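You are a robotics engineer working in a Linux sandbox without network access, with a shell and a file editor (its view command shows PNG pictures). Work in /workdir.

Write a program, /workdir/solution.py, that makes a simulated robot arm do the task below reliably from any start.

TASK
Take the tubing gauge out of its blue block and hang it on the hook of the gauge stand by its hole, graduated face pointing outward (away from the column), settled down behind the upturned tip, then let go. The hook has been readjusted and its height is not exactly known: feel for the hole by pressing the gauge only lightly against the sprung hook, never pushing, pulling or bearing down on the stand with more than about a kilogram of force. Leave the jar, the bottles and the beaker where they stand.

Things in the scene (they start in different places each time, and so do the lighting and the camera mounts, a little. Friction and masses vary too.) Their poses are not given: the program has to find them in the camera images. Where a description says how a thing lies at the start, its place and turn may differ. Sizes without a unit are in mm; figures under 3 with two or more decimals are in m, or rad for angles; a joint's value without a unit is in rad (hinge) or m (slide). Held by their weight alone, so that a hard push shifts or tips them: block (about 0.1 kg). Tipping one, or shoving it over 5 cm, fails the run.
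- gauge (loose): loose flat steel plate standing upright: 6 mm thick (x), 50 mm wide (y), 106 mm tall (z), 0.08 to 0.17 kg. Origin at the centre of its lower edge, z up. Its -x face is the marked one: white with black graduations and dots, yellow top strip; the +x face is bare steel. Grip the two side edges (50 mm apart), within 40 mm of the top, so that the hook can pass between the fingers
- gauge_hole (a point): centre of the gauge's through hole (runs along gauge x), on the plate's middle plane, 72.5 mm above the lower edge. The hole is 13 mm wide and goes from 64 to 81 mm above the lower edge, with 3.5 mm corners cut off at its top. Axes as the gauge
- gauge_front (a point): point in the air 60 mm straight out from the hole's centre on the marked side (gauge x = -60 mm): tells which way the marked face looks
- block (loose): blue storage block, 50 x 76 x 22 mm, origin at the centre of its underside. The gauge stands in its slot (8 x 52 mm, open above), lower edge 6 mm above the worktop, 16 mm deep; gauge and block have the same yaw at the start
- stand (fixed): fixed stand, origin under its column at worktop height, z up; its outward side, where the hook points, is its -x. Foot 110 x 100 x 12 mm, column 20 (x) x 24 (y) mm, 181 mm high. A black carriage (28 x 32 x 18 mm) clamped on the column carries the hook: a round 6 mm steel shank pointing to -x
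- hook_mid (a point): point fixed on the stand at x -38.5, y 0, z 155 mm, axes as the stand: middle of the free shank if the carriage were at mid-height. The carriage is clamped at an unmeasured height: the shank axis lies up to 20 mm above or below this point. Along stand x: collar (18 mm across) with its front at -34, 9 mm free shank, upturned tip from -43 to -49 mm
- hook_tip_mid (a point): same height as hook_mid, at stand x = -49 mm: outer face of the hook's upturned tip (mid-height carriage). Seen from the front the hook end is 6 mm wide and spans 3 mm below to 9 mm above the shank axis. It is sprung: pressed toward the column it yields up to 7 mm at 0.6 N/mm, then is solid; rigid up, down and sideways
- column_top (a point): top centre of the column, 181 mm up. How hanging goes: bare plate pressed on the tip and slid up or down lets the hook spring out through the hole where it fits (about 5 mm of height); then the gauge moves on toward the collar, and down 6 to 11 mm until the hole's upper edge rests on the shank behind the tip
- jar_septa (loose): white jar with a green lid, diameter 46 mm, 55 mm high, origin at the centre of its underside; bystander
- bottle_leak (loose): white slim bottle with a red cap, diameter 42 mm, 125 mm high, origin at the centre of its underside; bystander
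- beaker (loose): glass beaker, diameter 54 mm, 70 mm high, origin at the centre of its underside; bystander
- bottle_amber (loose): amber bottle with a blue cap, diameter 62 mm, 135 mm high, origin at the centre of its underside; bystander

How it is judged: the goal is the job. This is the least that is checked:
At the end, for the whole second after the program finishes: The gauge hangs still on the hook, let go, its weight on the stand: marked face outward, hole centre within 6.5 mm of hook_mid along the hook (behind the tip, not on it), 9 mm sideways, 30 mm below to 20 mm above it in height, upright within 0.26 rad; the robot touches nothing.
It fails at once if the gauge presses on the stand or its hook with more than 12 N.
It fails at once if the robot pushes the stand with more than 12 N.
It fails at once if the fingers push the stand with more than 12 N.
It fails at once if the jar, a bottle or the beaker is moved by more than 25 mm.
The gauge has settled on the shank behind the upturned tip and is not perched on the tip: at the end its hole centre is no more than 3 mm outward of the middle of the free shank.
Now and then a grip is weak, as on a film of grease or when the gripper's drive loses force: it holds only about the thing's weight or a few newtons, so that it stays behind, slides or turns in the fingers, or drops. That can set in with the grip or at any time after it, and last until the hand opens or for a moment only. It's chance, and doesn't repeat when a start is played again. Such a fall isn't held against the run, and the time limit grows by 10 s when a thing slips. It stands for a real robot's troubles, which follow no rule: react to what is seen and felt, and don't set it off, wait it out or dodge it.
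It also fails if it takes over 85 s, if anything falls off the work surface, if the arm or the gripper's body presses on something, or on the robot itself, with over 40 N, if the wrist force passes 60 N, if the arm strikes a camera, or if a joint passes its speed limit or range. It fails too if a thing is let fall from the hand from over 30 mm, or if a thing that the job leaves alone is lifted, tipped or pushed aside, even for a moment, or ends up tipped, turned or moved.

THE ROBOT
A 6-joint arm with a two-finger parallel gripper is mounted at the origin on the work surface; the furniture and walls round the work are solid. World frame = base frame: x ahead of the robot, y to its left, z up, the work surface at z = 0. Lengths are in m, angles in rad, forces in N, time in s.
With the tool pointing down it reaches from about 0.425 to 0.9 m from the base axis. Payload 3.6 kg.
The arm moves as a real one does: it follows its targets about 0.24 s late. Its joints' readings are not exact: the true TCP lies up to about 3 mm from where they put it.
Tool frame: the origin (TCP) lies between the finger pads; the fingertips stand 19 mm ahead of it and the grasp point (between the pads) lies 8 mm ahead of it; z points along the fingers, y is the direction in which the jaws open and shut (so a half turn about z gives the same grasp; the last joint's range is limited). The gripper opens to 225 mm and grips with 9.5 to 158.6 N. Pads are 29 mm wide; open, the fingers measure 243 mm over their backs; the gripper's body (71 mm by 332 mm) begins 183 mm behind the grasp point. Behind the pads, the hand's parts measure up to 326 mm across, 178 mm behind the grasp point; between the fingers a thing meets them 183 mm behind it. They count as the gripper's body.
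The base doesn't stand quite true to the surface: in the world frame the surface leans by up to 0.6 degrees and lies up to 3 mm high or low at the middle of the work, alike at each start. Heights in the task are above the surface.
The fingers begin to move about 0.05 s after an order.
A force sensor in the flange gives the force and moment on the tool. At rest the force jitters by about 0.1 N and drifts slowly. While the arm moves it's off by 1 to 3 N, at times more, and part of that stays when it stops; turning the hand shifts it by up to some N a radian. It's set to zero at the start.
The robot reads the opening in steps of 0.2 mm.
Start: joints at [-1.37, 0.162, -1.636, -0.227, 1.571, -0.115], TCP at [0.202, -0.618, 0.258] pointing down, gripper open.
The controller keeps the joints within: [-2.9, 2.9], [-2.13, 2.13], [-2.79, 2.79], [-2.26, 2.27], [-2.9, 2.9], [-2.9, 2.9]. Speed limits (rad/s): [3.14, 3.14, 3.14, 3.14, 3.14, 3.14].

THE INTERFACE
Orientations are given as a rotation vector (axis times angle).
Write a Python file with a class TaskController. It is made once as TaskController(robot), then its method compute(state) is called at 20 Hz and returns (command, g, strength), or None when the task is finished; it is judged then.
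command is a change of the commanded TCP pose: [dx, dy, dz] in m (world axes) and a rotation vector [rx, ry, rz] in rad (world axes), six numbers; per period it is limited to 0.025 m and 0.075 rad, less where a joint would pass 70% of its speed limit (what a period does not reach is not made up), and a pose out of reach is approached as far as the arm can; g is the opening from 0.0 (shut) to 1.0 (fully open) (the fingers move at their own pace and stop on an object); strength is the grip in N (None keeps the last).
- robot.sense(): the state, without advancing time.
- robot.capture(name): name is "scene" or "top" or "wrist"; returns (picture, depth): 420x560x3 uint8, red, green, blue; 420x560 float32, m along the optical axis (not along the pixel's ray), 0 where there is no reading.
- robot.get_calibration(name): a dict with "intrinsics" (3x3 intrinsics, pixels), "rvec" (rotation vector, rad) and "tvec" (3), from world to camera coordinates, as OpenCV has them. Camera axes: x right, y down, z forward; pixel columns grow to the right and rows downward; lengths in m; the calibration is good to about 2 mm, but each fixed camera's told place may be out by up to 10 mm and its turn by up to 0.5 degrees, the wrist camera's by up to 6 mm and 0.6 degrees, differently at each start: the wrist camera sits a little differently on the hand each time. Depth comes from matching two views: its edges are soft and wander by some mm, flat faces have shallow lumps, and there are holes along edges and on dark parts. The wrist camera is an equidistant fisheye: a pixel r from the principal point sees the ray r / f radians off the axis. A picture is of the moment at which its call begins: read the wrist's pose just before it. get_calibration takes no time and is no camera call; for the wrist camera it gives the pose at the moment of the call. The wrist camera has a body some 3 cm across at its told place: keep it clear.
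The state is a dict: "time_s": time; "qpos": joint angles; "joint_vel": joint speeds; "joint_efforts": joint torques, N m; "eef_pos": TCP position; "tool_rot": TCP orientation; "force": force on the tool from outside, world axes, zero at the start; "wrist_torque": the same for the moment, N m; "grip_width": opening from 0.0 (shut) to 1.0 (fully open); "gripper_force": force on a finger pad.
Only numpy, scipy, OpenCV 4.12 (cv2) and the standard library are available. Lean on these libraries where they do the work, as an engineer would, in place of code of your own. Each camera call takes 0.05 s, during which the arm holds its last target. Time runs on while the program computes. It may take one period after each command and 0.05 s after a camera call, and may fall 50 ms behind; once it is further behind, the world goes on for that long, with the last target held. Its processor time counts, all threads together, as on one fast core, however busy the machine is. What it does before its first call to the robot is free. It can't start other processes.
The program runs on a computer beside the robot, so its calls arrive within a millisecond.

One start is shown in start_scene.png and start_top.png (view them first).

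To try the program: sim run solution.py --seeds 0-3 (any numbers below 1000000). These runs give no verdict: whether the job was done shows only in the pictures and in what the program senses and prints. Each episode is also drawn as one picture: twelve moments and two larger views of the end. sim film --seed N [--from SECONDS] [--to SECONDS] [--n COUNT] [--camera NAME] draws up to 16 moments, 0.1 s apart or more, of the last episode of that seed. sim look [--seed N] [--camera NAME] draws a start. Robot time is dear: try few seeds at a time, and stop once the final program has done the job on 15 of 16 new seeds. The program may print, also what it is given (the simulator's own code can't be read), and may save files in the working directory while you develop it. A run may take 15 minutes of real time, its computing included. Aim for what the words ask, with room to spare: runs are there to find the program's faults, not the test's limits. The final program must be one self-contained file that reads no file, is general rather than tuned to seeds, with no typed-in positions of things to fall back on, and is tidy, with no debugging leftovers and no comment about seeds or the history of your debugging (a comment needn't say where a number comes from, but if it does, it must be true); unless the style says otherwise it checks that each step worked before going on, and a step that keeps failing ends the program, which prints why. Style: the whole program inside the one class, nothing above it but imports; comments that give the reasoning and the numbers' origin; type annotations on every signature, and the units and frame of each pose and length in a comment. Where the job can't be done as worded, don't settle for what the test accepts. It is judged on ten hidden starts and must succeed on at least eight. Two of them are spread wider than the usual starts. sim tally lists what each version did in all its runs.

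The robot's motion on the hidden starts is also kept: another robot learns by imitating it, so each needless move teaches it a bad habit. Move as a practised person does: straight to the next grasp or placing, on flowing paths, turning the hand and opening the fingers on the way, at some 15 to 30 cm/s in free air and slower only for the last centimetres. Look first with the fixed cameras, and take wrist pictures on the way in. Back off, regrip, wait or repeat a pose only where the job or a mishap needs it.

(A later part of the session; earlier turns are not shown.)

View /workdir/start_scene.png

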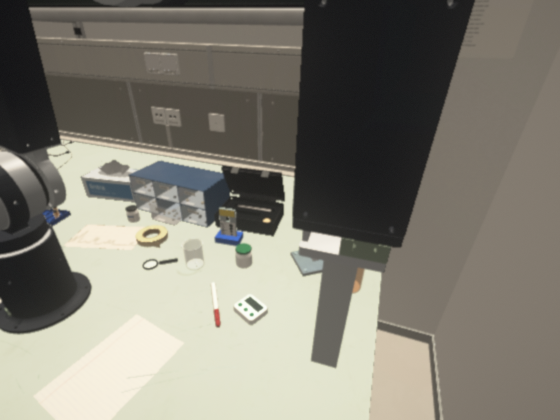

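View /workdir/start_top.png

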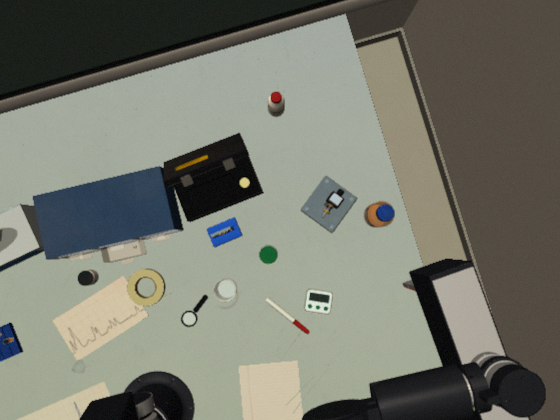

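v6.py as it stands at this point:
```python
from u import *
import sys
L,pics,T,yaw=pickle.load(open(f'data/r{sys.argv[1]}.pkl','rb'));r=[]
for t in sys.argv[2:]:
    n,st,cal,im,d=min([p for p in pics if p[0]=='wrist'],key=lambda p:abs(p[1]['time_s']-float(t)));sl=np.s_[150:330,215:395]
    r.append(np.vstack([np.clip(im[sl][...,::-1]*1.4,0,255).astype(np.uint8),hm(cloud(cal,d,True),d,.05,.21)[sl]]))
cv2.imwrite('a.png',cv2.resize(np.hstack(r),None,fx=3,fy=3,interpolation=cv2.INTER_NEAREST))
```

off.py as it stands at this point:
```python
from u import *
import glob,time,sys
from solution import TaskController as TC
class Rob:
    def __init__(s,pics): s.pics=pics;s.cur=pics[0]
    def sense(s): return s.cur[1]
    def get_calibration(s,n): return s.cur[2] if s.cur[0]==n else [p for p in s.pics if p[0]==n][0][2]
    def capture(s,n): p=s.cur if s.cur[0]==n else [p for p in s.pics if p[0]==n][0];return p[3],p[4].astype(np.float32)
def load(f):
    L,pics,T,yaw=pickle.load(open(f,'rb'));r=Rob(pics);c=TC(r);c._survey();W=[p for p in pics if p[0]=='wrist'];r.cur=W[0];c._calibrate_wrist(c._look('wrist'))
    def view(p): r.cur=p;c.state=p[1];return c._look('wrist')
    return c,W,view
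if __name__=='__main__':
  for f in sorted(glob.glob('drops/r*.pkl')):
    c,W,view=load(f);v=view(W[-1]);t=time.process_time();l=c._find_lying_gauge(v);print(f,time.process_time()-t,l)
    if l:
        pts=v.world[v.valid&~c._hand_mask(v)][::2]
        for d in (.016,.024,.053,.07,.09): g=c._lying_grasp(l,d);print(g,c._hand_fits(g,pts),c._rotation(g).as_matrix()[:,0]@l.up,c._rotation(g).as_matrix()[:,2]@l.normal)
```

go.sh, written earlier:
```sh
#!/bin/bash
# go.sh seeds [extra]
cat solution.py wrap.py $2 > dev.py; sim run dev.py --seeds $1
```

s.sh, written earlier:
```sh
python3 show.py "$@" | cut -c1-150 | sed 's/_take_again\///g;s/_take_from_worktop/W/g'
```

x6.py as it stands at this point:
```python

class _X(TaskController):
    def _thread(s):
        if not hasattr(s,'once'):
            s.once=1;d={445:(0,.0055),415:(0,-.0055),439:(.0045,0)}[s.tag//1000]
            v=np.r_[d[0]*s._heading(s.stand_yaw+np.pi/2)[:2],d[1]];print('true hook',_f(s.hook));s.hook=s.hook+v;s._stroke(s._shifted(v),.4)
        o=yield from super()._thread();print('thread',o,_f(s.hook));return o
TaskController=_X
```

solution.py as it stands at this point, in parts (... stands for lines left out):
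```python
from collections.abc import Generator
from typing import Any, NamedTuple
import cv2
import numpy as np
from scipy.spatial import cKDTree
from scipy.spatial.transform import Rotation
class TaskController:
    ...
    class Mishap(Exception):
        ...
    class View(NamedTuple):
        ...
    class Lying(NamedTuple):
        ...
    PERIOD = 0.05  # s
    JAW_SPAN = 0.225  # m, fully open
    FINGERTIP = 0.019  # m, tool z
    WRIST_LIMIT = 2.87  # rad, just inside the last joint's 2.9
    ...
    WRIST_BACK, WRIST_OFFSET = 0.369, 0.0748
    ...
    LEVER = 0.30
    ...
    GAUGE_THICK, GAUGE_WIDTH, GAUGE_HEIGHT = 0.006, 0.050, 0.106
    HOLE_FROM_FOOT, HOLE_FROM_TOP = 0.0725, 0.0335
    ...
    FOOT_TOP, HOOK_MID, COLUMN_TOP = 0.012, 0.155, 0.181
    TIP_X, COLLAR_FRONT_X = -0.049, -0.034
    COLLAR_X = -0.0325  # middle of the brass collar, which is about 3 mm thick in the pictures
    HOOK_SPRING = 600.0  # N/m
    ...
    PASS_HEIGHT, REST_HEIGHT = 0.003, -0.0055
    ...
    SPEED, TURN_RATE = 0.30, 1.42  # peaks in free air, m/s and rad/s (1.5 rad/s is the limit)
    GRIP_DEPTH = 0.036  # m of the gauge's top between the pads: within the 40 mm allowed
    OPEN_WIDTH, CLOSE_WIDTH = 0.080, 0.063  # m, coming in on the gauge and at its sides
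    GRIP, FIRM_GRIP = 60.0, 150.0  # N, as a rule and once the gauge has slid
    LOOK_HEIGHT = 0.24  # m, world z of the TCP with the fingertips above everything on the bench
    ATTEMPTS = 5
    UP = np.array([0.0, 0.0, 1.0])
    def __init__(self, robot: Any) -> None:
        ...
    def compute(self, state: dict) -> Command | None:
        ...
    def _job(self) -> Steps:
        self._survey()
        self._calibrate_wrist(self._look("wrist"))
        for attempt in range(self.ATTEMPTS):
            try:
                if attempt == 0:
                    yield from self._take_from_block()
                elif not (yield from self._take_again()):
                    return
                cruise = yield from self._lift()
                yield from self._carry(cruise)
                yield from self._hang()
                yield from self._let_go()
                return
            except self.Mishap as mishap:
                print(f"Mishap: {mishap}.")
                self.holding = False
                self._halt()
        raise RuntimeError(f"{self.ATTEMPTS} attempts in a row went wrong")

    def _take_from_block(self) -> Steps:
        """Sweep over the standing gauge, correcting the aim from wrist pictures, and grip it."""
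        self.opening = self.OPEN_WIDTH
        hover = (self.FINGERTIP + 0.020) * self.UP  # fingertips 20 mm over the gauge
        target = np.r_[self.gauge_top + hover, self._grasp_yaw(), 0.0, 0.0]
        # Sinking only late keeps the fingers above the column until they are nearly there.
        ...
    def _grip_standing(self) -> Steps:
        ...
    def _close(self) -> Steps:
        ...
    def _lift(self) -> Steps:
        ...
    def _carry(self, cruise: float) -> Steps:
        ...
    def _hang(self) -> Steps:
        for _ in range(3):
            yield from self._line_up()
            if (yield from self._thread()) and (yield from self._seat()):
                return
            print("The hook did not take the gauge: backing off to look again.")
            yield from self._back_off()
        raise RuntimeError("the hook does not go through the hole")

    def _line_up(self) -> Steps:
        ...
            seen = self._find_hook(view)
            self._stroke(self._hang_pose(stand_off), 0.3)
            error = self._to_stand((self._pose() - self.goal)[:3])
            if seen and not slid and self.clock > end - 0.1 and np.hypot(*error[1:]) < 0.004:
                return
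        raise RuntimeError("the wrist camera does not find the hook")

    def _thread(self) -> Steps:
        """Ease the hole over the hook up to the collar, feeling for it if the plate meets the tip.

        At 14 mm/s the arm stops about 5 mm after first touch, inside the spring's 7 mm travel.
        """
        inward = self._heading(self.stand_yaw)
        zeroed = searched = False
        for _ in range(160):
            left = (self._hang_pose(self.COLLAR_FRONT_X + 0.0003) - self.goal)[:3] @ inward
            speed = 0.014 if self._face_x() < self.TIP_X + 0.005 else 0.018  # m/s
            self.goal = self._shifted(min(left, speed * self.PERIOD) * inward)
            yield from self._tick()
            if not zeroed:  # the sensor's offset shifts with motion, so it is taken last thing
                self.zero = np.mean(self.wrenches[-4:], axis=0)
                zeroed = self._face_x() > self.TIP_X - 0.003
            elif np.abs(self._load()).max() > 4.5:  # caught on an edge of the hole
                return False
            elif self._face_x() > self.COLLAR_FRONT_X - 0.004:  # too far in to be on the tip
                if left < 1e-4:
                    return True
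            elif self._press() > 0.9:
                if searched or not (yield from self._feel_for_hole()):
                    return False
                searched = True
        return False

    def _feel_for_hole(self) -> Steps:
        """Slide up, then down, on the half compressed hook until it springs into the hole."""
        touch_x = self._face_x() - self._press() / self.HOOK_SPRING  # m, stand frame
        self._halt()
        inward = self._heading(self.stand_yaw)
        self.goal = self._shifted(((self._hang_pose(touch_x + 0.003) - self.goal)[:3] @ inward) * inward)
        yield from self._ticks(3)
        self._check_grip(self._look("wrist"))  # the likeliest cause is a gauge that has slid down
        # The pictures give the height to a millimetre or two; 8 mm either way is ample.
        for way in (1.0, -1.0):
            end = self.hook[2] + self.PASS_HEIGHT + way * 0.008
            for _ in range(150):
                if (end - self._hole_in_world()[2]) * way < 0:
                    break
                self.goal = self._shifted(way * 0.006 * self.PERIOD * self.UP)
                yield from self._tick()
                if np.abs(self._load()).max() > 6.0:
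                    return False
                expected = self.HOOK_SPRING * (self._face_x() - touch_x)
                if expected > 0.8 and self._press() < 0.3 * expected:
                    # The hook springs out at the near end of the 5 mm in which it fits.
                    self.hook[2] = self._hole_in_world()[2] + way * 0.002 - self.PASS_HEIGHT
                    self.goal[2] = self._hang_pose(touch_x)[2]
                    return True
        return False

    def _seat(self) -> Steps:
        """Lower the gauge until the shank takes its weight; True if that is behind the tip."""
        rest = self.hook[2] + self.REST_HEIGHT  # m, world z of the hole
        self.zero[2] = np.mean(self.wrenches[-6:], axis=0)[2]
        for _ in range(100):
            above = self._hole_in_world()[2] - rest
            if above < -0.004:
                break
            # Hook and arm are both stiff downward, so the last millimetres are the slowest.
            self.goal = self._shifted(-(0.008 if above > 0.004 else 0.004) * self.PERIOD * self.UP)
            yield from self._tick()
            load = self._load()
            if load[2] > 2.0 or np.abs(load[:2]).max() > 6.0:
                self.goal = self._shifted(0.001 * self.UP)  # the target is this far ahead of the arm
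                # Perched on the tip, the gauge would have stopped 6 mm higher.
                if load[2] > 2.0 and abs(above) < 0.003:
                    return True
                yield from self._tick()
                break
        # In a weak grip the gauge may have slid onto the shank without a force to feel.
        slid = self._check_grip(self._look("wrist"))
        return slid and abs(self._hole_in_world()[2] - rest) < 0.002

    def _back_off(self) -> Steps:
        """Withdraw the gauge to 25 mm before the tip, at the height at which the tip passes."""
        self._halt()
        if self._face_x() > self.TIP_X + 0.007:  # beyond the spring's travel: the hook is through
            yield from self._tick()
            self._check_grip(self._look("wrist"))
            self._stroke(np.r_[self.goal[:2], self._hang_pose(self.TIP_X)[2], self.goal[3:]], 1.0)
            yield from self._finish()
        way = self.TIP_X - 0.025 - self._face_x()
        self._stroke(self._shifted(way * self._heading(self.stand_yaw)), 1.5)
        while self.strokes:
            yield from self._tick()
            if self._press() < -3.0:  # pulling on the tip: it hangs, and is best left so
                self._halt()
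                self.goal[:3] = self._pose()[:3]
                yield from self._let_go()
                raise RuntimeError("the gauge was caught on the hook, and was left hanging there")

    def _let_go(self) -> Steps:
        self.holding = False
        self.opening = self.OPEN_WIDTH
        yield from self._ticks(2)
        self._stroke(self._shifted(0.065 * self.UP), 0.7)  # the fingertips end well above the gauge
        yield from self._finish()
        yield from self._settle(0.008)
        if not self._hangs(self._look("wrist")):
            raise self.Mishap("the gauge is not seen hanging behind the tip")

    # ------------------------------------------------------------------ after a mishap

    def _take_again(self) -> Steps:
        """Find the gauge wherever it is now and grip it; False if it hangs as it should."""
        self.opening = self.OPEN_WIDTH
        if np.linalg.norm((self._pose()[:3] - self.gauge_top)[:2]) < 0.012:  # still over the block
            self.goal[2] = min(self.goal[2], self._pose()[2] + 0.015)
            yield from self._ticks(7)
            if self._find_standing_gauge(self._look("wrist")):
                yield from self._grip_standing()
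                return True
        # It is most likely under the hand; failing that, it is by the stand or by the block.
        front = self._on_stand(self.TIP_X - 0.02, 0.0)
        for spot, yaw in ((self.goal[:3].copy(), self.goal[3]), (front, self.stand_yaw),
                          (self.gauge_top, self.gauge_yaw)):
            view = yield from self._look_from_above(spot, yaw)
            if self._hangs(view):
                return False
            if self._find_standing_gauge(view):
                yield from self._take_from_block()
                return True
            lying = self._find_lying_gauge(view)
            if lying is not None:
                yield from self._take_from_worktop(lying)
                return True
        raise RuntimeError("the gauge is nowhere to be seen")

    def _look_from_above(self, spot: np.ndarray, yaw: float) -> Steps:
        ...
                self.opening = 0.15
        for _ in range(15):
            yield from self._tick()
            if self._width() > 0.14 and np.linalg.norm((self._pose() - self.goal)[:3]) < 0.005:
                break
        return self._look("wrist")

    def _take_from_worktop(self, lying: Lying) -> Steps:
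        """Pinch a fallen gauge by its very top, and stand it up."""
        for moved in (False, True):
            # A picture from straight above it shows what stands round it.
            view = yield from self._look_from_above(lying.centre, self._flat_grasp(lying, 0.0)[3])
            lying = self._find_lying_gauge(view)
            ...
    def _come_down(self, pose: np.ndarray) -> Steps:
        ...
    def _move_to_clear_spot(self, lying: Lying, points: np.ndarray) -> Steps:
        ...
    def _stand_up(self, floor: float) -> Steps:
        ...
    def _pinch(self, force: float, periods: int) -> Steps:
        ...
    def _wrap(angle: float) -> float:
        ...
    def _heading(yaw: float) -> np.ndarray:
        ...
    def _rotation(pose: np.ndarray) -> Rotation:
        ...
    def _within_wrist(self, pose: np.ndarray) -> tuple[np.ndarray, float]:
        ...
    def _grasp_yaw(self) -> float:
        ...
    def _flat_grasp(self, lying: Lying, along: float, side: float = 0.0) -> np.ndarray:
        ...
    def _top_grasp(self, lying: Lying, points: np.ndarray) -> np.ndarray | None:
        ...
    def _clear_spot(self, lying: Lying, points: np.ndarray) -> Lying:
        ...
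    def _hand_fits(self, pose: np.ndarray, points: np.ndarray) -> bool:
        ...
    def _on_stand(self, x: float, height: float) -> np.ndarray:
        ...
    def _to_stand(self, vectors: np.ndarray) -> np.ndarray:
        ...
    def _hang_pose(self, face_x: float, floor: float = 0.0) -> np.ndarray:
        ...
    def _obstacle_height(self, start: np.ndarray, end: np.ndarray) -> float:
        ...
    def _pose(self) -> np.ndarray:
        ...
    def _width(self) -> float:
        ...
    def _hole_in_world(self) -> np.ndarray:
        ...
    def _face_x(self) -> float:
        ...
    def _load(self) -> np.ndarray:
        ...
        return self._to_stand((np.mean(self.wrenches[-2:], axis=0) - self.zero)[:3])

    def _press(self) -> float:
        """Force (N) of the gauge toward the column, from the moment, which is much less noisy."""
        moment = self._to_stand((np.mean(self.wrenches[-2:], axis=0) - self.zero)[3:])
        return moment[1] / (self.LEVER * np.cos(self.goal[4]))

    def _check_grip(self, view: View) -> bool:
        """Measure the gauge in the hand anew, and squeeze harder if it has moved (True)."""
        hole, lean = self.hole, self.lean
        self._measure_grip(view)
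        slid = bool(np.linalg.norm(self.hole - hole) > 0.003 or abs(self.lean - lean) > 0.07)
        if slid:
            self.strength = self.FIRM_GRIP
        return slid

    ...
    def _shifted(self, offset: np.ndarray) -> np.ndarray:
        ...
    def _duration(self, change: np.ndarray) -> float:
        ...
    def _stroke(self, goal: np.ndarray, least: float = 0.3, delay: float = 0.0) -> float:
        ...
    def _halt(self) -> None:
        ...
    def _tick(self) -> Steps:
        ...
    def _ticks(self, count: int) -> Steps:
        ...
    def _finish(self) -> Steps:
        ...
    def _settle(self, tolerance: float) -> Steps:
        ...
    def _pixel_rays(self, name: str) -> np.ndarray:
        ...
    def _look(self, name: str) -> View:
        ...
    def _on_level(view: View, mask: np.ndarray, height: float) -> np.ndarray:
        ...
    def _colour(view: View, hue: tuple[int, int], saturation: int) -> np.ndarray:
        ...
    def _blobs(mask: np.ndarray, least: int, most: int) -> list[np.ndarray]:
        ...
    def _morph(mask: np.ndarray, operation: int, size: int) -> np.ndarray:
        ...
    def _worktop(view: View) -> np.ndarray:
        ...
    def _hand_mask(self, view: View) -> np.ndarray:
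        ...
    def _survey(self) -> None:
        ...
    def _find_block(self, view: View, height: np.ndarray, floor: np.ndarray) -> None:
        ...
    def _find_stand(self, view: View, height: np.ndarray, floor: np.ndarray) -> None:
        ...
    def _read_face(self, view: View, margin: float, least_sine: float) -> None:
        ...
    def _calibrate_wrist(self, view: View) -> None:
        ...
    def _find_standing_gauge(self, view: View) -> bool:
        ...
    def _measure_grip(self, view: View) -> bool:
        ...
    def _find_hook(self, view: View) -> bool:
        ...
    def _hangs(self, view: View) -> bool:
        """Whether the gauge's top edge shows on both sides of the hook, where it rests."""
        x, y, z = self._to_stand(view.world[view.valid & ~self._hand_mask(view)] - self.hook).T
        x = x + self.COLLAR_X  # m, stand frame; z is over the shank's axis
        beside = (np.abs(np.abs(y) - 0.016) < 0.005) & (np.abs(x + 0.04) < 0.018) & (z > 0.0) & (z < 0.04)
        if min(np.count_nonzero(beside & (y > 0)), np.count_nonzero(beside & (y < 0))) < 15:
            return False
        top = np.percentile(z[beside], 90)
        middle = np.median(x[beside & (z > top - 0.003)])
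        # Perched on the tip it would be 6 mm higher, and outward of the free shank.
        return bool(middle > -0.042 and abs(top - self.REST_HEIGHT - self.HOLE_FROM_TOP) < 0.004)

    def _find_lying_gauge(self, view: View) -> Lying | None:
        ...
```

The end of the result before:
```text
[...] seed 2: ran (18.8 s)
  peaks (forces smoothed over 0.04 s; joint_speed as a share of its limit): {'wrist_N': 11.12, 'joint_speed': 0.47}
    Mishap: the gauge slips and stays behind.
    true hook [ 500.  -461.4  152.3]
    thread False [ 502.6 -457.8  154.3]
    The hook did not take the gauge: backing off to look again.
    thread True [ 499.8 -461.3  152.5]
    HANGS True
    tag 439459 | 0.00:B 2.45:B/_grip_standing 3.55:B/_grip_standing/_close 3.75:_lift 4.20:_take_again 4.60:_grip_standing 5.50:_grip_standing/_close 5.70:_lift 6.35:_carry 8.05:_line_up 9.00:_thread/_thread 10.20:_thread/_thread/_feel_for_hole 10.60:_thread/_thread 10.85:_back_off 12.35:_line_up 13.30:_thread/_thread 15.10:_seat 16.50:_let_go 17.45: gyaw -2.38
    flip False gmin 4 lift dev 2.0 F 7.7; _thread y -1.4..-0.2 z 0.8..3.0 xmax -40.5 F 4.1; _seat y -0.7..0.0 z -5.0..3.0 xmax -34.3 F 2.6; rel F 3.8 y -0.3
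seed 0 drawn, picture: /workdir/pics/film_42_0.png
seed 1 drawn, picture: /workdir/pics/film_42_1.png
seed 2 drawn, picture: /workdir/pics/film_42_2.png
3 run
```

```bash
cd /workdir; ./s.sh 445416 7.3 10.3 | awk '$1>7.2 && NF>12' | cut -c1-6,20-150| awk 'NR%2==0 || NR>50'; cp keep/r414399.pkl data/; ./s.sh 414399 25.3 26.8 | awk '$1>22.5 && $1<27'; cp keep/r445416.pkl data/r1.pkl;  ./s.sh 1 25.6 27.4 | awk '$1>23 && $1<29'|awk 'NR%2==0'; python3 v6.py 1 23.5 23.9 28.15 28.85
```

View /workdir/a.png

```text
11.85 .4  0.  17.4] -0.024 60.0 49.3 cmd 0.00 z 200.4
12.35 .3  0.  17.5] -0.022 60.0 49.3 cmd 0.00 z 192.7
7.30 _ err [-3.7 -0.3  0.3] hole [-54.4  -0.2   2.8] F [0. 0. 0.] M [0. 0. 0.] 49.3 60.0
7.40 _ err [-3.7 -0.4  0.4] hole [-53.   -0.4   2.9] F [-0.2 -0.1  0.6] M [-0.   -0.01  0.  ] 49.3 60.0
7.50 _ err [-3.7 -0.6  0.4] hole [-51.7  -0.6   2.9] F [-0.3  0.8  0.5] M [0.11 0.1  0.01] 49.3 60.0
7.60 _ err [-1.4 -1.   0.4] hole [-50.4  -1.    2.9] F [-1.2  0.9  0. ] M [0.08 0.36 0.  ] 49.3 60.0
7.70 _ err [-0.2 -1.2  0.3] hole [-49.3  -1.1   2.8] F [-1.6  0.9 -0.1] M [0.13 0.52 0.01] 49.3 60.0
7.85 _ err [ 0.1 -1.2 -0.3] hole [-48.8  -1.2   2.8] F [-2.1  1.1 -0.6] M [0.13 0.62 0.02] 49.3 60.0
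7.95 _ err [ 0.2 -1.2 -0.8] hole [-48.7  -1.2   2.8] F [-2.2  1.2 -0.9] M [0.12 0.66 0.01] 49.3 60.0
8.05 _ err [ 0.1 -1.2 -1.3] hole [-48.8  -1.2   3. ] F [-2.2  1.1 -0.5] M [-0.01  0.66 -0.  ] 49.3 60.0
8.15 _ err [ 0.1 -1.  -1.7] hole [-48.9  -1.    3.1] F [-2.3  0.5 -0.2] M [-0.11  0.64 -0.  ] 49.3 60.0
8.25 _ err [ 0.1 -0.7 -2.1] hole [-48.9  -0.7   3.4] F [-2.1 -0.3  0.4] M [-0.08  0.65  0.01] 49.3 60.0
8.35 _ err [ 0.  -0.4 -2.4] hole [-48.9  -0.4   3.6] F [-2.2 -0.6  0.9] M [-0.07  0.64 -0.  ] 49.3 60.0
8.45 _ err [-0.  -0.3 -2.8] hole [-49.   -0.3   3.9] F [-2.4 -0.1  0.7] M [-0.04  0.66  0.01] 49.3 60.0
8.55 _ err [-0.  -0.3 -3.2] hole [-49.   -0.3   4.1] F [-2.4 -0.   0.3] M [0.   0.65 0.01] 49.3 60.0
8.65 _ err [-0.1 -0.2 -3.5] hole [-49.1  -0.2   4.3] F [-1.9 -0.3  0.2] M [-0.01  0.64  0.01] 49.3 60.0
8.75 _ err [-0.1 -0.2 -3.3] hole [-49.1  -0.2   5.2] F [-2.1  0.5 -0.3] M [0.03 0.63 0.01] 49.3 60.0
8.85 _ err [ 0.1 -0.3 -2.4] hole [-48.9  -0.3   6.7] F [-2.7  0.2 -0. ] M [0.01 0.7  0.01] 49.3 60.0
8.95 _ err [ 0.1 -0.3 -1.8] hole [-48.8  -0.3   7.8] F [-2.9 -0.9  0.1] M [-0.02  0.72  0.  ] 49.3 60.0
9.05 _ err [ 0.2 -0.3 -1.5] hole [-48.8  -0.3   8.8] F [-2.5 -1.2 -0.3] M [-0.02  0.74  0.01] 49.3 60.0
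9.15 _ err [ 0.2 -0.3 -1.3] hole [-48.7  -0.3   9.5] F [-2.4 -0.4 -0. ] M [-0.01  0.75  0.  ] 49.3 60.0
9.25 _ err [ 0.2 -0.3 -1.2] hole [-48.7  -0.3  10.2] F [-2.5 -0.5  0.4] M [-0.01  0.75 -0.  ] 49.3 60.0
9.35 _ err [ 0.2 -0.3 -1.2] hole [-48.7  -0.3  10.9] F [-2.   0.2  0.1] M [ 0.01  0.75 -0.  ] 49.3 60.0
9.45 _ err [ 0.2 -0.3  0. ] hole [-48.7  -0.3  11.5] F [-2.5 -0.2 -0.1] M [0.01 0.75 0.01] 49.3 60.0
9.55 _ err [ 0.2 -0.3  1.1] hole [-48.7  -0.3  11.9] F [-2.1 -0.1 -0.1] M [-0.    0.74  0.01] 49.3 60.0
9.60 _ err [ 0.2 -0.3  1.4] hole [-48.7  -0.3  12. ] F [-2.1 -0.3 -0.1] M [-0.01  0.73 -0.  ] 49.3 60.0
9.65 _ err [ 0.2 -0.3  1.7] hole [-48.7  -0.3  12. ] F [-2.1 -0.5 -0. ] M [-0.    0.74 -0.  ] 49.3 60.0
9.70 _ err [ 0.2 -0.3  2. ] hole [-48.7  -0.3  12. ] F [-2.  -0.5 -0.1] M [-0.01  0.74  0.  ] 49.3 60.0
9.75 _ err [ 0.2 -0.3  2.3] hole [-48.7  -0.3  12. ] F [-2.1 -0.7 -0.2] M [-0.    0.75  0.01] 49.3 60.0
9.80 _ err [ 0.2 -0.3  2.6] hole [-48.7  -0.3  12. ] F [-2.2 -0.3 -0.4] M [0.   0.73 0.  ] 49.3 60.0
9.85 _ err [ 0.2 -0.3  2.9] hole [-48.7  -0.3  12. ] F [-2.  -0.2 -0. ] M [-0.01  0.74 -0.  ] 49.3 60.0
9.90 _ err [ 0.2 -0.3  3.2] hole [-48.7  -0.3  12. ] F [-2.2 -0.3 -0.3] M [-0.    0.74 -0.  ] 49.3 60.0
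9.95 _ err [ 0.2 -0.3  3.5] hole [-48.7  -0.3  12. ] F [-2.1 -0.3 -0. ] M [-0.01  0.75 -0.01] 49.3 60.0
10.00 a err [ 0.2 -0.3  3.8] hole [-48.7  -0.3  12. ] F [-1.9 -0.4 -0.2] M [-0.01  0.75  0.  ] 49.3 60.0
10.05 a err [ 0.3 -0.3  4.2] hole [-48.6  -0.3  12.1] F [-2.7  0.1 -1.3] M [ 0.04  0.83 -0.  ] 49.3 60.0
10.10 a err [ 0.9 -0.4  4.9] hole [-47.9  -0.4  12.5] F [-5.3  0.4  1. ] M [0.09 2.04 0.  ] 49.3 60.0
10.15  [ 1.2 -0.4  5. ] hole [-47.7  -0.4  12.6] F [-8.1  1.1  0.4] M [0.18 2.95 0.01] 49.3 60.0
10.20  [ 1.5 -0.4  4.8] hole [-47.7  -0.4  12.4] F [-8.6  0.8  1.2] M [0.16 3.14 0.02] 49.3 60.0
10.25  [ 2.  -0.4  4.7] hole [-47.7  -0.4  12.3] F [-9.5  0.6  2.5] M [0.18 3.4  0.02] 49.3 60.0
10.30  [ 2.6 -0.4  4.6] hole [-47.7  -0.4  12.2] F [-9.1  0.4  3. ] M [0.13 3.45 0.01] 49.3 60.0
22.70 grip True [ 2.3  0.  23.7] 0.159 60.0 49.3 cmd 0.00 z 176.7
22.70 hook False [ 531.7 -399.7  155. ]
22.90 PHASE _line_up
23.10 grip True [ 2.3  0.  23.7] 0.155 60.0 49.3 cmd 0.00 z 178.9
23.10 hook False [ 531.7 -399.7  155. ]
23.35 grip True [ 2.1  0.  23.7] 0.162 60.0 49.3 cmd 0.00 z 183.4
23.35 hook False [ 531.7 -399.7  155. ]
23.60 grip True [ 2.3  0.  23.6] 0.161 60.0 49.3 cmd 0.00 z 178.5
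23.60 hook True [ 542.3 -405.9  152.1]
23.85 grip True [ 2.4  0.  23.8] 0.163 60.0 49.3 cmd 0.00 z 180.5
23.85 hook True [ 542.2 -406.1  152.1]
23.85 PHASE _thread
25.65 PHASE _seat
26.50 grip True [ 2.5  0.  23.3] 0.174 60.0 49.3 cmd 0.00 z 176.1
26.50 PHASE _back_off
26.60 grip True [ 2.4  0.  23.5] 0.167 60.0 49.3 cmd 0.00 z 175.7
25.30 _thread err [-4.1 -0.3  0.9] hole [-44.8  -0.3   3.4] F [0. 0. 0.] M [0. 0. 0.] 49.3 60.0
25.35 _thread err [-4.3 -0.2  0.8] hole [-44.1  -0.2   3.3] F [0.7 0.1 0.3] M [-0.01 -0.05 -0.01] 49.3 60.0
25.40 _thread err [-4.4 -0.2  0.8] hole [-43.3  -0.2   3.3] F [0.4 0.1 0.3] M [ 0.01 -0.02  0.01] 49.3 60.0
25.45 _thread err [-4.5 -0.2  0.7] hole [-42.5  -0.2   3.2] F [0.3 0.2 0.2] M [-0.   -0.04 -0.01] 49.3 60.0
25.50 _thread err [-4.6 -0.2  0.7] hole [-41.7  -0.2   3.2] F [ 0.8 -0.1  0.1] M [ 0.01 -0.04  0.  ] 49.3 60.0
25.55 _thread err [-4.1 -0.2  0.7] hole [-40.9  -0.2   3.1] F [0.7 0.2 0.5] M [ 0.02 -0.04  0.02] 49.3 60.0
25.60 _thread err [-3.3 -0.2  0.6] hole [-40.   -0.2   3.1] F [0.3 0.6 0.5] M [ 0.01 -0.03  0.  ] 49.3 60.0
25.65 _seat err [-2.5 -0.2  1. ] hole [-39.2  -0.2   3.1] F [0.9 0.8 0.2] M [0.02 0.03 0.01] 49.3 60.0
25.70 _seat err [-1.8 -0.2  1.4] hole [-38.5  -0.2   3.1] F [0.7 1.1 0.8] M [0.04 0.14 0.01] 49.3 60.0
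25.75 _seat err [-1.2 -0.2  1.7] hole [-38.   -0.2   3. ] F [0.1 0.4 1. ] M [-0.    0.24  0.  ] 49.3 60.0
25.80 _seat err [-0.8 -0.2  1.9] hole [-37.6  -0.2   2.8] F [-0.4  0.5  1.2] M [0.   0.31 0.01] 49.3 60.0
25.85 _seat err [-0.6 -0.2  2.1] hole [-37.4  -0.2   2.6] F [0.1 0.7 1.5] M [-0.03  0.34 -0.  ] 49.3 60.0
25.90 _seat err [-0.6 -0.2  2.1] hole [-37.3  -0.2   2.2] F [-0.1  0.4  1.8] M [-0.04  0.36  0.  ] 49.3 60.0
25.95 _seat err [-0.7 -0.2  2. ] hole [-37.4  -0.2   1.7] F [-0.7  0.7  1.4] M [-0.02  0.36  0.01] 49.3 60.0
26.00 _seat err [-0.7 -0.2  1.9] hole [-37.5  -0.1   1.2] F [-1.2  0.7  1.4] M [-0.03  0.35  0.01] 49.3 60.0
26.05 _seat err [-0.8 -0.1  1.9] hole [-37.6  -0.1   0.8] F [-0.9  0.8  0.8] M [-0.02  0.33  0.02] 49.3 60.0
26.10 _seat err [-0.9 -0.1  1.9] hole [-37.7  -0.1   0.4] F [-0.4  0.8  1.4] M [-0.02  0.29  0.01] 49.3 60.0
26.15 _seat err [-0.9 -0.1  1.9] hole [-37.7  -0.1   0. ] F [-1.   1.3 -0. ] M [-0.    0.46  0.02] 49.3 60.0
26.20 _seat err [-0.3 -0.2  2.5] hole [-37.1  -0.2   0.2] F [-0.4  0.6 -0.1] M [-0.    0.46  0.  ] 49.3 60.0
26.25 _seat err [ 0.3 -0.2  3.1] hole [-36.4  -0.2   0.4] F [-0.9  0.8  0.1] M [0.01 0.6  0.  ] 49.3 60.0
26.30 _seat err [ 0.9 -0.3  3.7] hole [-35.8  -0.3   0.6] F [-1.4  1.  -0.2] M [ 0.01  0.73 -0.  ] 49.3 60.0
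26.35 _seat err [ 1.4 -0.4  4.3] hole [-35.3  -0.4   0.8] F [-2.4  0.6 -0.6] M [0.03 0.87 0.01] 49.3 60.0
26.40 _seat err [ 1.7 -0.4  4.6] hole [-34.9  -0.5   0.7] F [-7.5  0.1  0.6] M [0.09 2.64 0.05] 49.3 60.0
26.45 _seat err [ 2.  -0.5  3.5] hole [-34.7  -0.5   0.6] F [-10.2   0.3   1.6] M [0.04 3.57 0.04] 49.3 60.0
26.50 _back_off err [ 1.9 -0.6  3.1] hole [-35.   -0.6   0.6] F [-8.6 -0.3  0.7] M [-0.05  2.87  0.02] 49.3 60.0
26.60 _back_off err [ 2.  -0.7  2.6] hole [-34.8  -0.7   0. ] F [-7.7 -0.4  1.4] M [-0.16  2.76 -0.01] 49.3 60.0
26.70 _back_off err [ 2.  -0.7  2.5] hole [-34.8  -0.7  -0. ] F [-7.8 -0.4  1.1] M [-0.16  2.76  0.  ] 49.3 60.0
26.75 _back_off err [ 2.  -0.7  2.3] hole [-34.8  -0.7  -0. ] F [-7.9 -0.6  1.4] M [-0.16  2.74  0.  ] 49.3 60.0
26.80 _back_off err [ 2.  -0.7  2.1] hole [-34.8  -0.7  -0. ] F [-7.8 -0.4  1.5] M [-0.16  2.75 -0.01] 49.3 60.0
23.15 hook True [ 512.4 -417.9  169.9]
23.40 hook True [ 512.5 -417.9  169.7]
23.65 hook True [ 512.4 -417.9  169.7]
23.90 hook True [ 512.3 -418.1  169.7]
25.70 PHASE _seat
28.15 PHASE _look_from_above
25.60 _thread err [-4.6 -0.1  0.5] hole [-41.3  -0.1   3. ] F [0. 0. 0.] M [0. 0. 0.] 49.3 60.0
25.70 _seat err [-2.9 -0.1  0.9] hole [-39.6  -0.1   3. ] F [-0.5 -0.4  0.9] M [-0.02  0.    0.  ] 49.3 60.0
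25.80 _seat err [-1.5 -0.1  1.6] hole [-38.2  -0.1   2.9] F [-1.4 -0.2  0.7] M [-0.02  0.23 -0.01] 49.3 60.0
25.90 _seat err [-0.7 -0.1  2.1] hole [-37.5  -0.1   2.6] F [-1.7  0.   0.5] M [-0.07  0.34 -0.02] 49.3 60.0
26.00 _seat err [-0.7 -0.1  2.1] hole [-37.5  -0.1   1.8] F [-1.5  0.1  1.1] M [-0.07  0.36 -0.  ] 49.3 60.0
26.10 _seat err [-0.8 -0.   2.2] hole [-37.6  -0.    1.1] F [-1.2  0.1  1.3] M [-0.05  0.31  0.  ] 49.3 60.0
26.20 _seat err [-0.9 -0.   2.5] hole [-37.7   0.    0.6] F [-1.2 -0.6  0.2] M [-0.06  0.3  -0.01] 49.3 60.0
26.30 _seat err [ 0.3 -0.1  3.5] hole [-36.5  -0.1   0.8] F [-2.   0.2 -1.2] M [-0.05  0.57 -0.01] 49.3 60.0
26.40 _seat err [ 1.6 -0.2  4.7] hole [-35.1  -0.3   1.2] F [-2.9 -0.6 -0.4] M [-0.04  0.88 -0.  ] 49.3 60.0
26.50 _seat err [ 1.9 -0.3  5. ] hole [-34.7  -0.3   0.7] F [-5.1 -1.1  1.1] M [-0.26  1.56 -0.03] 49.3 60.0
26.60 _seat err [ 1.7 -0.3  4.5] hole [-35.   -0.3  -0.6] F [-2.9 -1.   0.5] M [-0.13  0.83 -0.01] 49.3 60.0
26.70 _seat err [ 1.2 -0.2  3.7] hole [-35.5  -0.2  -2. ] F [-3.  -0.2  0. ] M [-0.11  0.75  0.  ] 49.3 60.0
26.80 _seat err [ 0.8 -0.2  2.8] hole [-35.9  -0.2  -3.3] F [-1.7 -0.4  0.3] M [-0.08  0.63 -0.01] 49.3 60.0
26.90 _seat err [ 0.6 -0.1  2.3] hole [-36.1  -0.1  -4.2] F [-1.8 -0.9  0.2] M [-0.1   0.58 -0.  ] 49.3 60.0
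27.00 _seat err [ 0.4 -0.1  2. ] hole [-36.3  -0.1  -4.9] F [-2.4 -0.1  0.5] M [-0.08  0.56 -0.  ] 49.3 60.0
27.10 _seat err [ 0.5 -0.1  2. ] hole [-36.2  -0.1  -5.3] F [-1.6  0.6  1.9] M [-0.01  0.57  0.01] 49.3 60.0
27.20 _let_go err [ 0.7 -0.1  0.8] hole [-36.   -0.1  -5.5] F [-2.   0.3  4.2] M [0.07 0.62 0.  ] 49.3 60.0
27.30 _let_go err [ 0.6 -0.1 -3.1] hole [-36.1  -0.1  -5.8] F [0.2 1.  0.3] M [ 0.04 -0.01  0.02] 57.6 0.0
27.40 _let_go err [  0.6  -0.1 -12.4] hole [-36.1  -0.1  -5.8] F [0.4 1.  0.9] M [ 0.04 -0.03  0.02] 70.4 0.0
```

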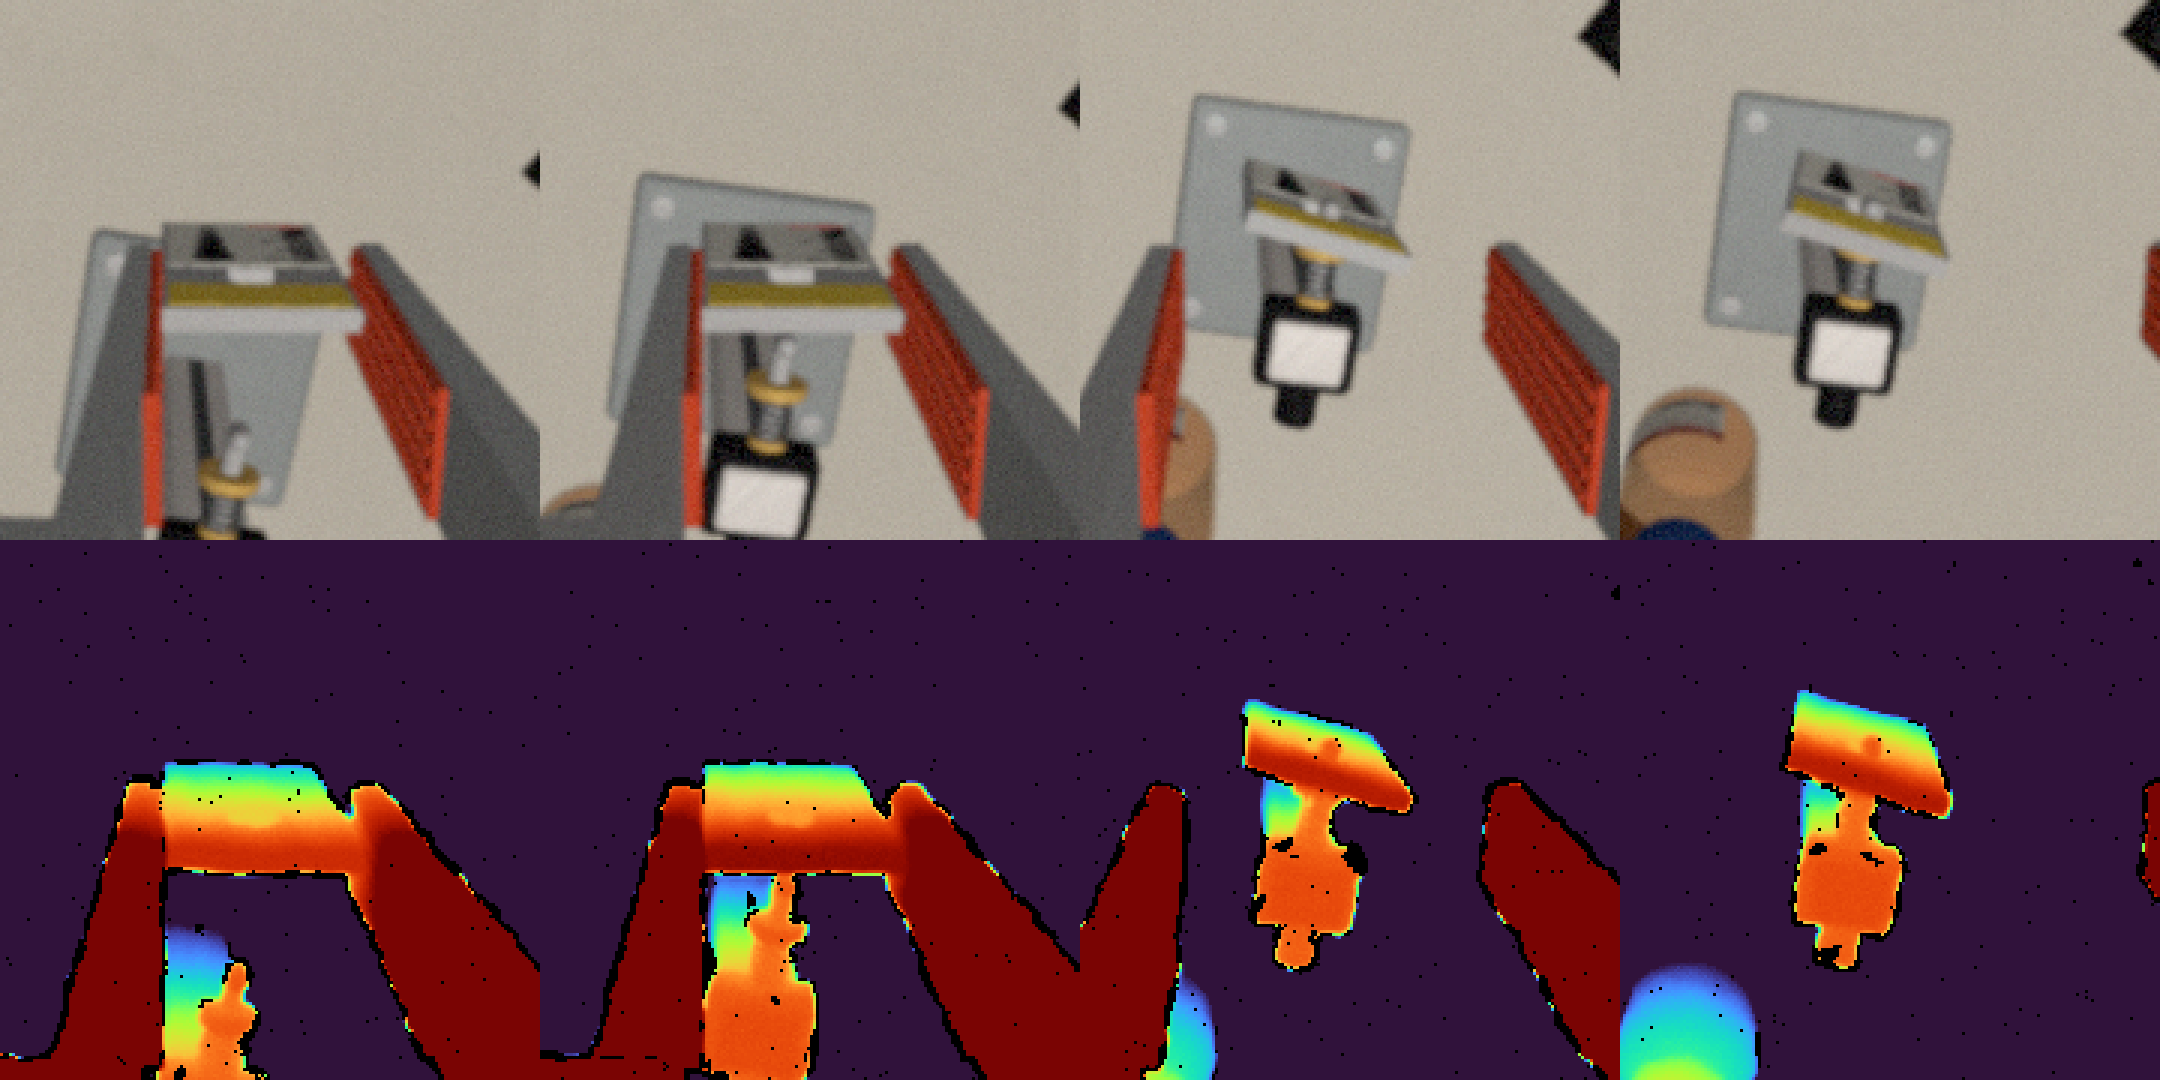

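```bash
cd /workdir; python3 - <<'E'
s=open('solution.py').read()
a=s.index("    def _thread(");b=s.index("    def _let_go")
s=s[:a]+'''    def _thread(self) -> Steps:
        """Ease the hole over the hook up to the collar, feeling for it if the plate meets the tip.

        The spring was felt to go solid some 4 mm after first touch, by the arm's readings; from
        11 mm/s the arm stops within 3 mm.
        """
        inward = self._heading(self.stand_yaw)
        # The plate stops just short of the collar, whose rim it meets sooner if it comes askew.
        end_x = self.COLLAR_FRONT_X - 0.0006 - 0.005 * abs(np.sin(self.goal[3] - self.stand_yaw))
        zeroed = searched = False
        for _ in range(160):
            left = (self._hang_pose(end_x) - self.goal)[:3] @ inward
            at_tip = abs(self._face_x() - self.TIP_X + 0.001) < 0.004
            self.goal = self._shifted(min(left, (0.011 if at_tip else 0.018) * self.PERIOD) * inward)
            yield from self._tick()
            if not zeroed:  # the sensor's offset shifts with motion, so it is taken last thing
                self.zero = np.mean(self.wrenches[-4:], axis=0)
                zeroed = self._face_x() > self.TIP_X - 0.003
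            elif self._jammed():
                return False
            elif self._face_x() > self.TIP_X + 0.008:  # too far in to be on the tip
                if left < 1e-4:
                    return True
            elif self._press() > 0.7:
                if searched or not (yield from self._feel_for_hole()):
                    return False
                searched = True
        return False

    def _feel_for_hole(self) -> Steps:
        """Slide up, then down, on the half compressed hook until it springs into the hole."""
        # Stand x of the bare face at first touch (m); the force reading is a little behind.
        touch_x = self._face_x() - self._press() / self.HOOK_SPRING - 0.0003
        inward = self._heading(self.stand_yaw)
        self._halt()
        self.goal = self._shifted(((self._hang_pose(touch_x + 0.0022) - self.goal)[:3] @ inward) * inward)
        yield from self._ticks(3)
        self._check_grip(self._look("wrist"))  # the likeliest cause is a gauge that has slid down
        # The pictures give the height to a millimetre or two; 6 mm either way is ample.
        for way in (1.0, -1.0):
            end = self.hook[2] + self.PASS_HEIGHT + way * 0.006
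            if way < 0:
                self._lead_elbow()
            for _ in range(150):
                if (end - self._hole_in_world()[2]) * way < 0:
                    break
                self.goal = self._shifted(way * 0.006 * self.PERIOD * self.UP)
                yield from self._tick()
                if self._jammed():
                    return False
                expected = self.HOOK_SPRING * (self._face_x() - touch_x)
                if expected > 0.8 and self._press() < 0.3 * expected:
                    # The hook springs out at the near end of the 5 mm in which it fits.
                    self.hook[2] = self._hole_in_world()[2] + way * 0.002 - self.PASS_HEIGHT
                    self.goal[2] = self._hang_pose(touch_x)[2]
                    return True
        return False

    def _lead_elbow(self) -> None:
        """Aim briefly toward the base as the hand starts downward.

        Friction frees the elbow later than the wrist, which would swing the hand 2 to 3 mm
        outward, into the hook; this gives the elbow a head start.
        """
        lead = -0.002 * np.r_[self.goal[:2] / np.linalg.norm(self.goal[:2]), 0.0]
        self._stroke(self._shifted(lead), 0.6)
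        self._stroke(self._shifted(-lead), 0.6, 0.65)

    def _seat(self) -> Steps:
        """Lower the gauge until the shank takes its weight; True if that is behind the tip."""
        rest = self.hook[2] + self.REST_HEIGHT  # m, world z of the hole
        self.zero[2] = np.mean(self.wrenches[-6:], axis=0)[2]
        self._lead_elbow()
        for _ in range(100):
            above = self._hole_in_world()[2] - rest
            if above < -0.004:
                break
            # Hook and arm are both stiff downward, so the last millimetres are the slowest.
            self.goal = self._shifted(-(0.008 if above > 0.0055 else 0.0035) * self.PERIOD * self.UP)
            yield from self._tick()
            carried = self._load()[2] > 1.8
            # Perched on the tip, the gauge would stop 6 mm higher.
            if carried and abs(above) < 0.003:
                self.goal = self._shifted(0.001 * self.UP)  # the target is this far ahead of the arm
                return True
            if self._load()[2] > 3.0 or self._jammed():
                self._halt()
                self.goal[2] = self._pose()[2]
                yield from self._tick()
                break
        # In a weak grip the gauge may have slid onto the shank without a force to feel.
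        slid = self._check_grip(self._look("wrist"))
        return slid and abs(self._hole_in_world()[2] - rest) < 0.002

    def _back_off(self) -> Steps:
        """Withdraw the gauge to 25 mm before the tip, at the height at which the tip passes."""
        inward = self._heading(self.stand_yaw)
        self._halt()
        self.goal[:3] = self._pose()[:3] - np.clip(self._press() / self.HOOK_SPRING, 0.0, 0.002) * inward
        if self._face_x() > self.TIP_X + 0.007:  # beyond the spring's travel: the hook is through
            yield from self._tick()
            self._check_grip(self._look("wrist"))
            self._stroke(np.r_[self.goal[:2], self._hang_pose(self.TIP_X)[2], self.goal[3:]], 1.0)
            yield from self._finish()
        self._stroke(self._shifted((self.TIP_X - 0.025 - self._face_x()) * inward), 2.0)
        while self.strokes:
            yield from self._tick()
            if self._press() < -1.5:  # pulling on the tip: the gauge is behind it, so it will hang
                self._halt()
                self.goal[:3] = self._pose()[:3] + 0.001 * inward
                return False
        return True

'''+s[b:]
s=s.replace('''            yield from self._back_off()
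        raise''','''            if not (yield from self._back_off()):
                return
        raise''')
s=s.replace('''"""Withdraw the gauge to 25 mm before the tip, at the height at which the tip passes."""''','''"""Withdraw the gauge to 25 mm before the tip; False if the tip holds it back."""''')
s=s.replace('''    def _check_grip(''','''    def _jammed(self) -> bool:
        """Whether the gauge bears on the hook harder than its spring alone explains."""
        return bool(self._press() > 3.0 or np.abs(self._load()).max() > 4.5)

    def _check_grip(''')
s=s.replace('''        middle = np.median(x[beside & (z > top - 0.003)])
''','''        edge = beside & (z > top - 0.004)
        if not (edge & (y > 0)).any() or not (edge & (y < 0)).any():
            return False
        middle = (np.median(x[edge & (y > 0)]) + np.median(x[edge & (y < 0)])) / 2  # it may hang askew
''')
open('solution.py','w').write(s)
E
cat > t1.py <<'E'
from off import *
c,W,view=load('data/r1.pkl');c.hook=np.array([.5123,-.4181,.1697]);c.stand_yaw=-.695
c.mount=np.array([-.0026,.0003,-.001])
E
F='s/_take_again\///g;s/_take_from_worktop/W/g;s/_take_from_block/B/g;s/[0-9.]*:W.\(_stand_up\)[/_pinch]* //g'
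rm -f data/r*; sed -i 's/439:(.0045,0)/439:(0,.004)/' x6.py; ./go.sh 0-2 x6.py | grep -v -e printed -e drawn| sed "$F"; mv data/r* keep; ./go.sh 0,4 x5.py | grep -v -e printed -e drawn| sed "$F"
```

```text
seed 0: ran (16.25 s)
  peaks (forces smoothed over 0.04 s; joint_speed as a share of its limit): {'wrist_N': 6.57, 'joint_speed': 0.3}
    true hook [ 510.7 -414.9  169.5]
    thread True [ 510.7 -414.9  170.6]
    HANGS True
    tag 445416 | 0.00:B 2.75:B/_grip_standing 3.80:B/_grip_standing/_close 4.00:_lift 4.65:_carry 5.55:_line_up 6.50:_thread/_thread 7.50:_thread/_thread/_feel_for_hole 10.90:_thread/_thread 11.90:_seat 13.90:_let_go 14.90: gyaw 0.42
    flip False gmin 60 lift dev 1.6 F 7.8; _thread y -1.1..-0.0 z -0.5..10.7 xmax -39.6 F 1.8; _seat y -0.4..-0.1 z -6.5..3.8 xmax -37.1 F 1.6; rel F 2.9 y -0.3
seed 1: ran (13.4 s)
  peaks (forces smoothed over 0.04 s; joint_speed as a share of its limit): {'wrist_N': 7.36, 'joint_speed': 0.52}
    true hook [ 449.3 -348.8  147.2]
    thread True [ 449.3 -348.8  147.3]
    HANGS True
    tag 415338 | 0.00:B 2.75:B/_grip_standing 3.85:B/_grip_standing/_close 4.05:_lift 4.70:_carry 5.55:_line_up 6.50:_thread/_thread 7.50:_thread/_thread/_feel_for_hole 8.55:_thread/_thread 9.40:_seat 11.05:_let_go 12.05: gyaw -0.99
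    flip False gmin 60 lift dev 1.7 F 6.7; _thread y -1.5..0.0 z 1.0..6.1 xmax -41.1 F 1.8; _seat y -1.1..0.8 z -5.1..3.9 xmax -36.7 F 2.0; rel F 4.7 y -0.7
seed 2: ran (17.5 s)
  peaks (forces smoothed over 0.04 s; joint_speed as a share of its limit): {'wrist_N': 7.37, 'joint_speed': 0.47}
    true hook [ 500.  -461.5  152.5]
    thread False [ 500.  -461.5  157.9]
    The hook did not take the gauge: backing off to look again.
    thread True [ 499.9 -461.3  152.4]
    HANGS True
    tag 439459 | 0.00:B 2.45:B/_grip_standing 3.55:B/_grip_standing/_close 3.75:_lift 4.40:_carry 6.10:_line_up 7.05:_thread/_thread 8.10:_thread/_thread/_feel_for_hole 8.75:_thread/_thread 8.95:_back_off 10.95:_line_up 11.90:_thread/_thread 13.65:_seat 15.20:_let_go 16.15: gyaw -2.38
    flip False gmin 60 lift dev 1.8 F 8.1; _thread y -0.9..0.0 z 1.0..3.2 xmax -41.4 F 2.7; _seat y -0.4..0.0 z -5.0..3.0 xmax -36.7 F 2.4; rel F 2.6 y -0.3
3 run
seed 0: ran (29.6 s)
  peaks (forces smoothed over 0.04 s; joint_speed as a share of its limit): {'wrist_N': 14.54, 'joint_speed': 0.46}
    Mishap: injected.
    HANGS False
    HANGS True
    tag 445416 | 0.00:B 2.75:B/_grip_standing 3.80:B/_grip_standing/_close 4.00:_lift 4.65:_carry 7.85:_look_from_above 9.10:W/_look_from_above 9.50:W/_come_down 20.90:W/_stand_up/_close 20.95:_lift 21.75:_carry/_carry 22.65:_line_up 23.85:_thread 25.50:_seat 27.25:_let_go 28.25: gyaw 0.42
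    flip True gmin 0 lift dev 276.1 F 26.7; _thread y -0.1..-0.1 z 3.0..3.0 xmax -42.2 F 1.1; _seat y -0.2..-0.0 z -5.6..3.0 xmax -37.7 F 1.4; rel F 3.1 y -0.2
seed 4: ran (34.65 s, 0.05 s of it while the program computed)
  peaks (forces smoothed over 0.04 s; joint_speed as a share of its limit): {'wrist_N': 12.49, 'joint_speed': 0.53}
    Mishap: injected.
    HANGS False
    HANGS False
    Mishap: the gauge is not seen hanging behind the tip.
    HANGS False
    HANGS False
    HANGS False
    Stopped: the gauge is nowhere to be seen.
    tag 414399 | 0.00:B 2.50:B/_grip_standing 3.55:B/_grip_standing/_close 3.75:_lift 4.40:_carry 8.15:_look_from_above 9.40:W/_look_from_above 9.80:W/_come_down 21.15:W/_stand_up/_close 21.20:_lift 21.95:_carry/_carry 22.80:_line_up 23.75:_thread 25.35:_seat 27.00:_let_go 28.00:_look_from_above 33.25: gyaw -1.46
    flip True gmin 0 lift dev 202.9 F 13.5; _thread y -0.4..-0.2 z 3.2..4.2 xmax -41.8 F 1.1; _seat y -0.4..-0.1 z -5.1..3.2 xmax -37.3 F 2.5; rel F 2.9 y -0.4
2 run
```

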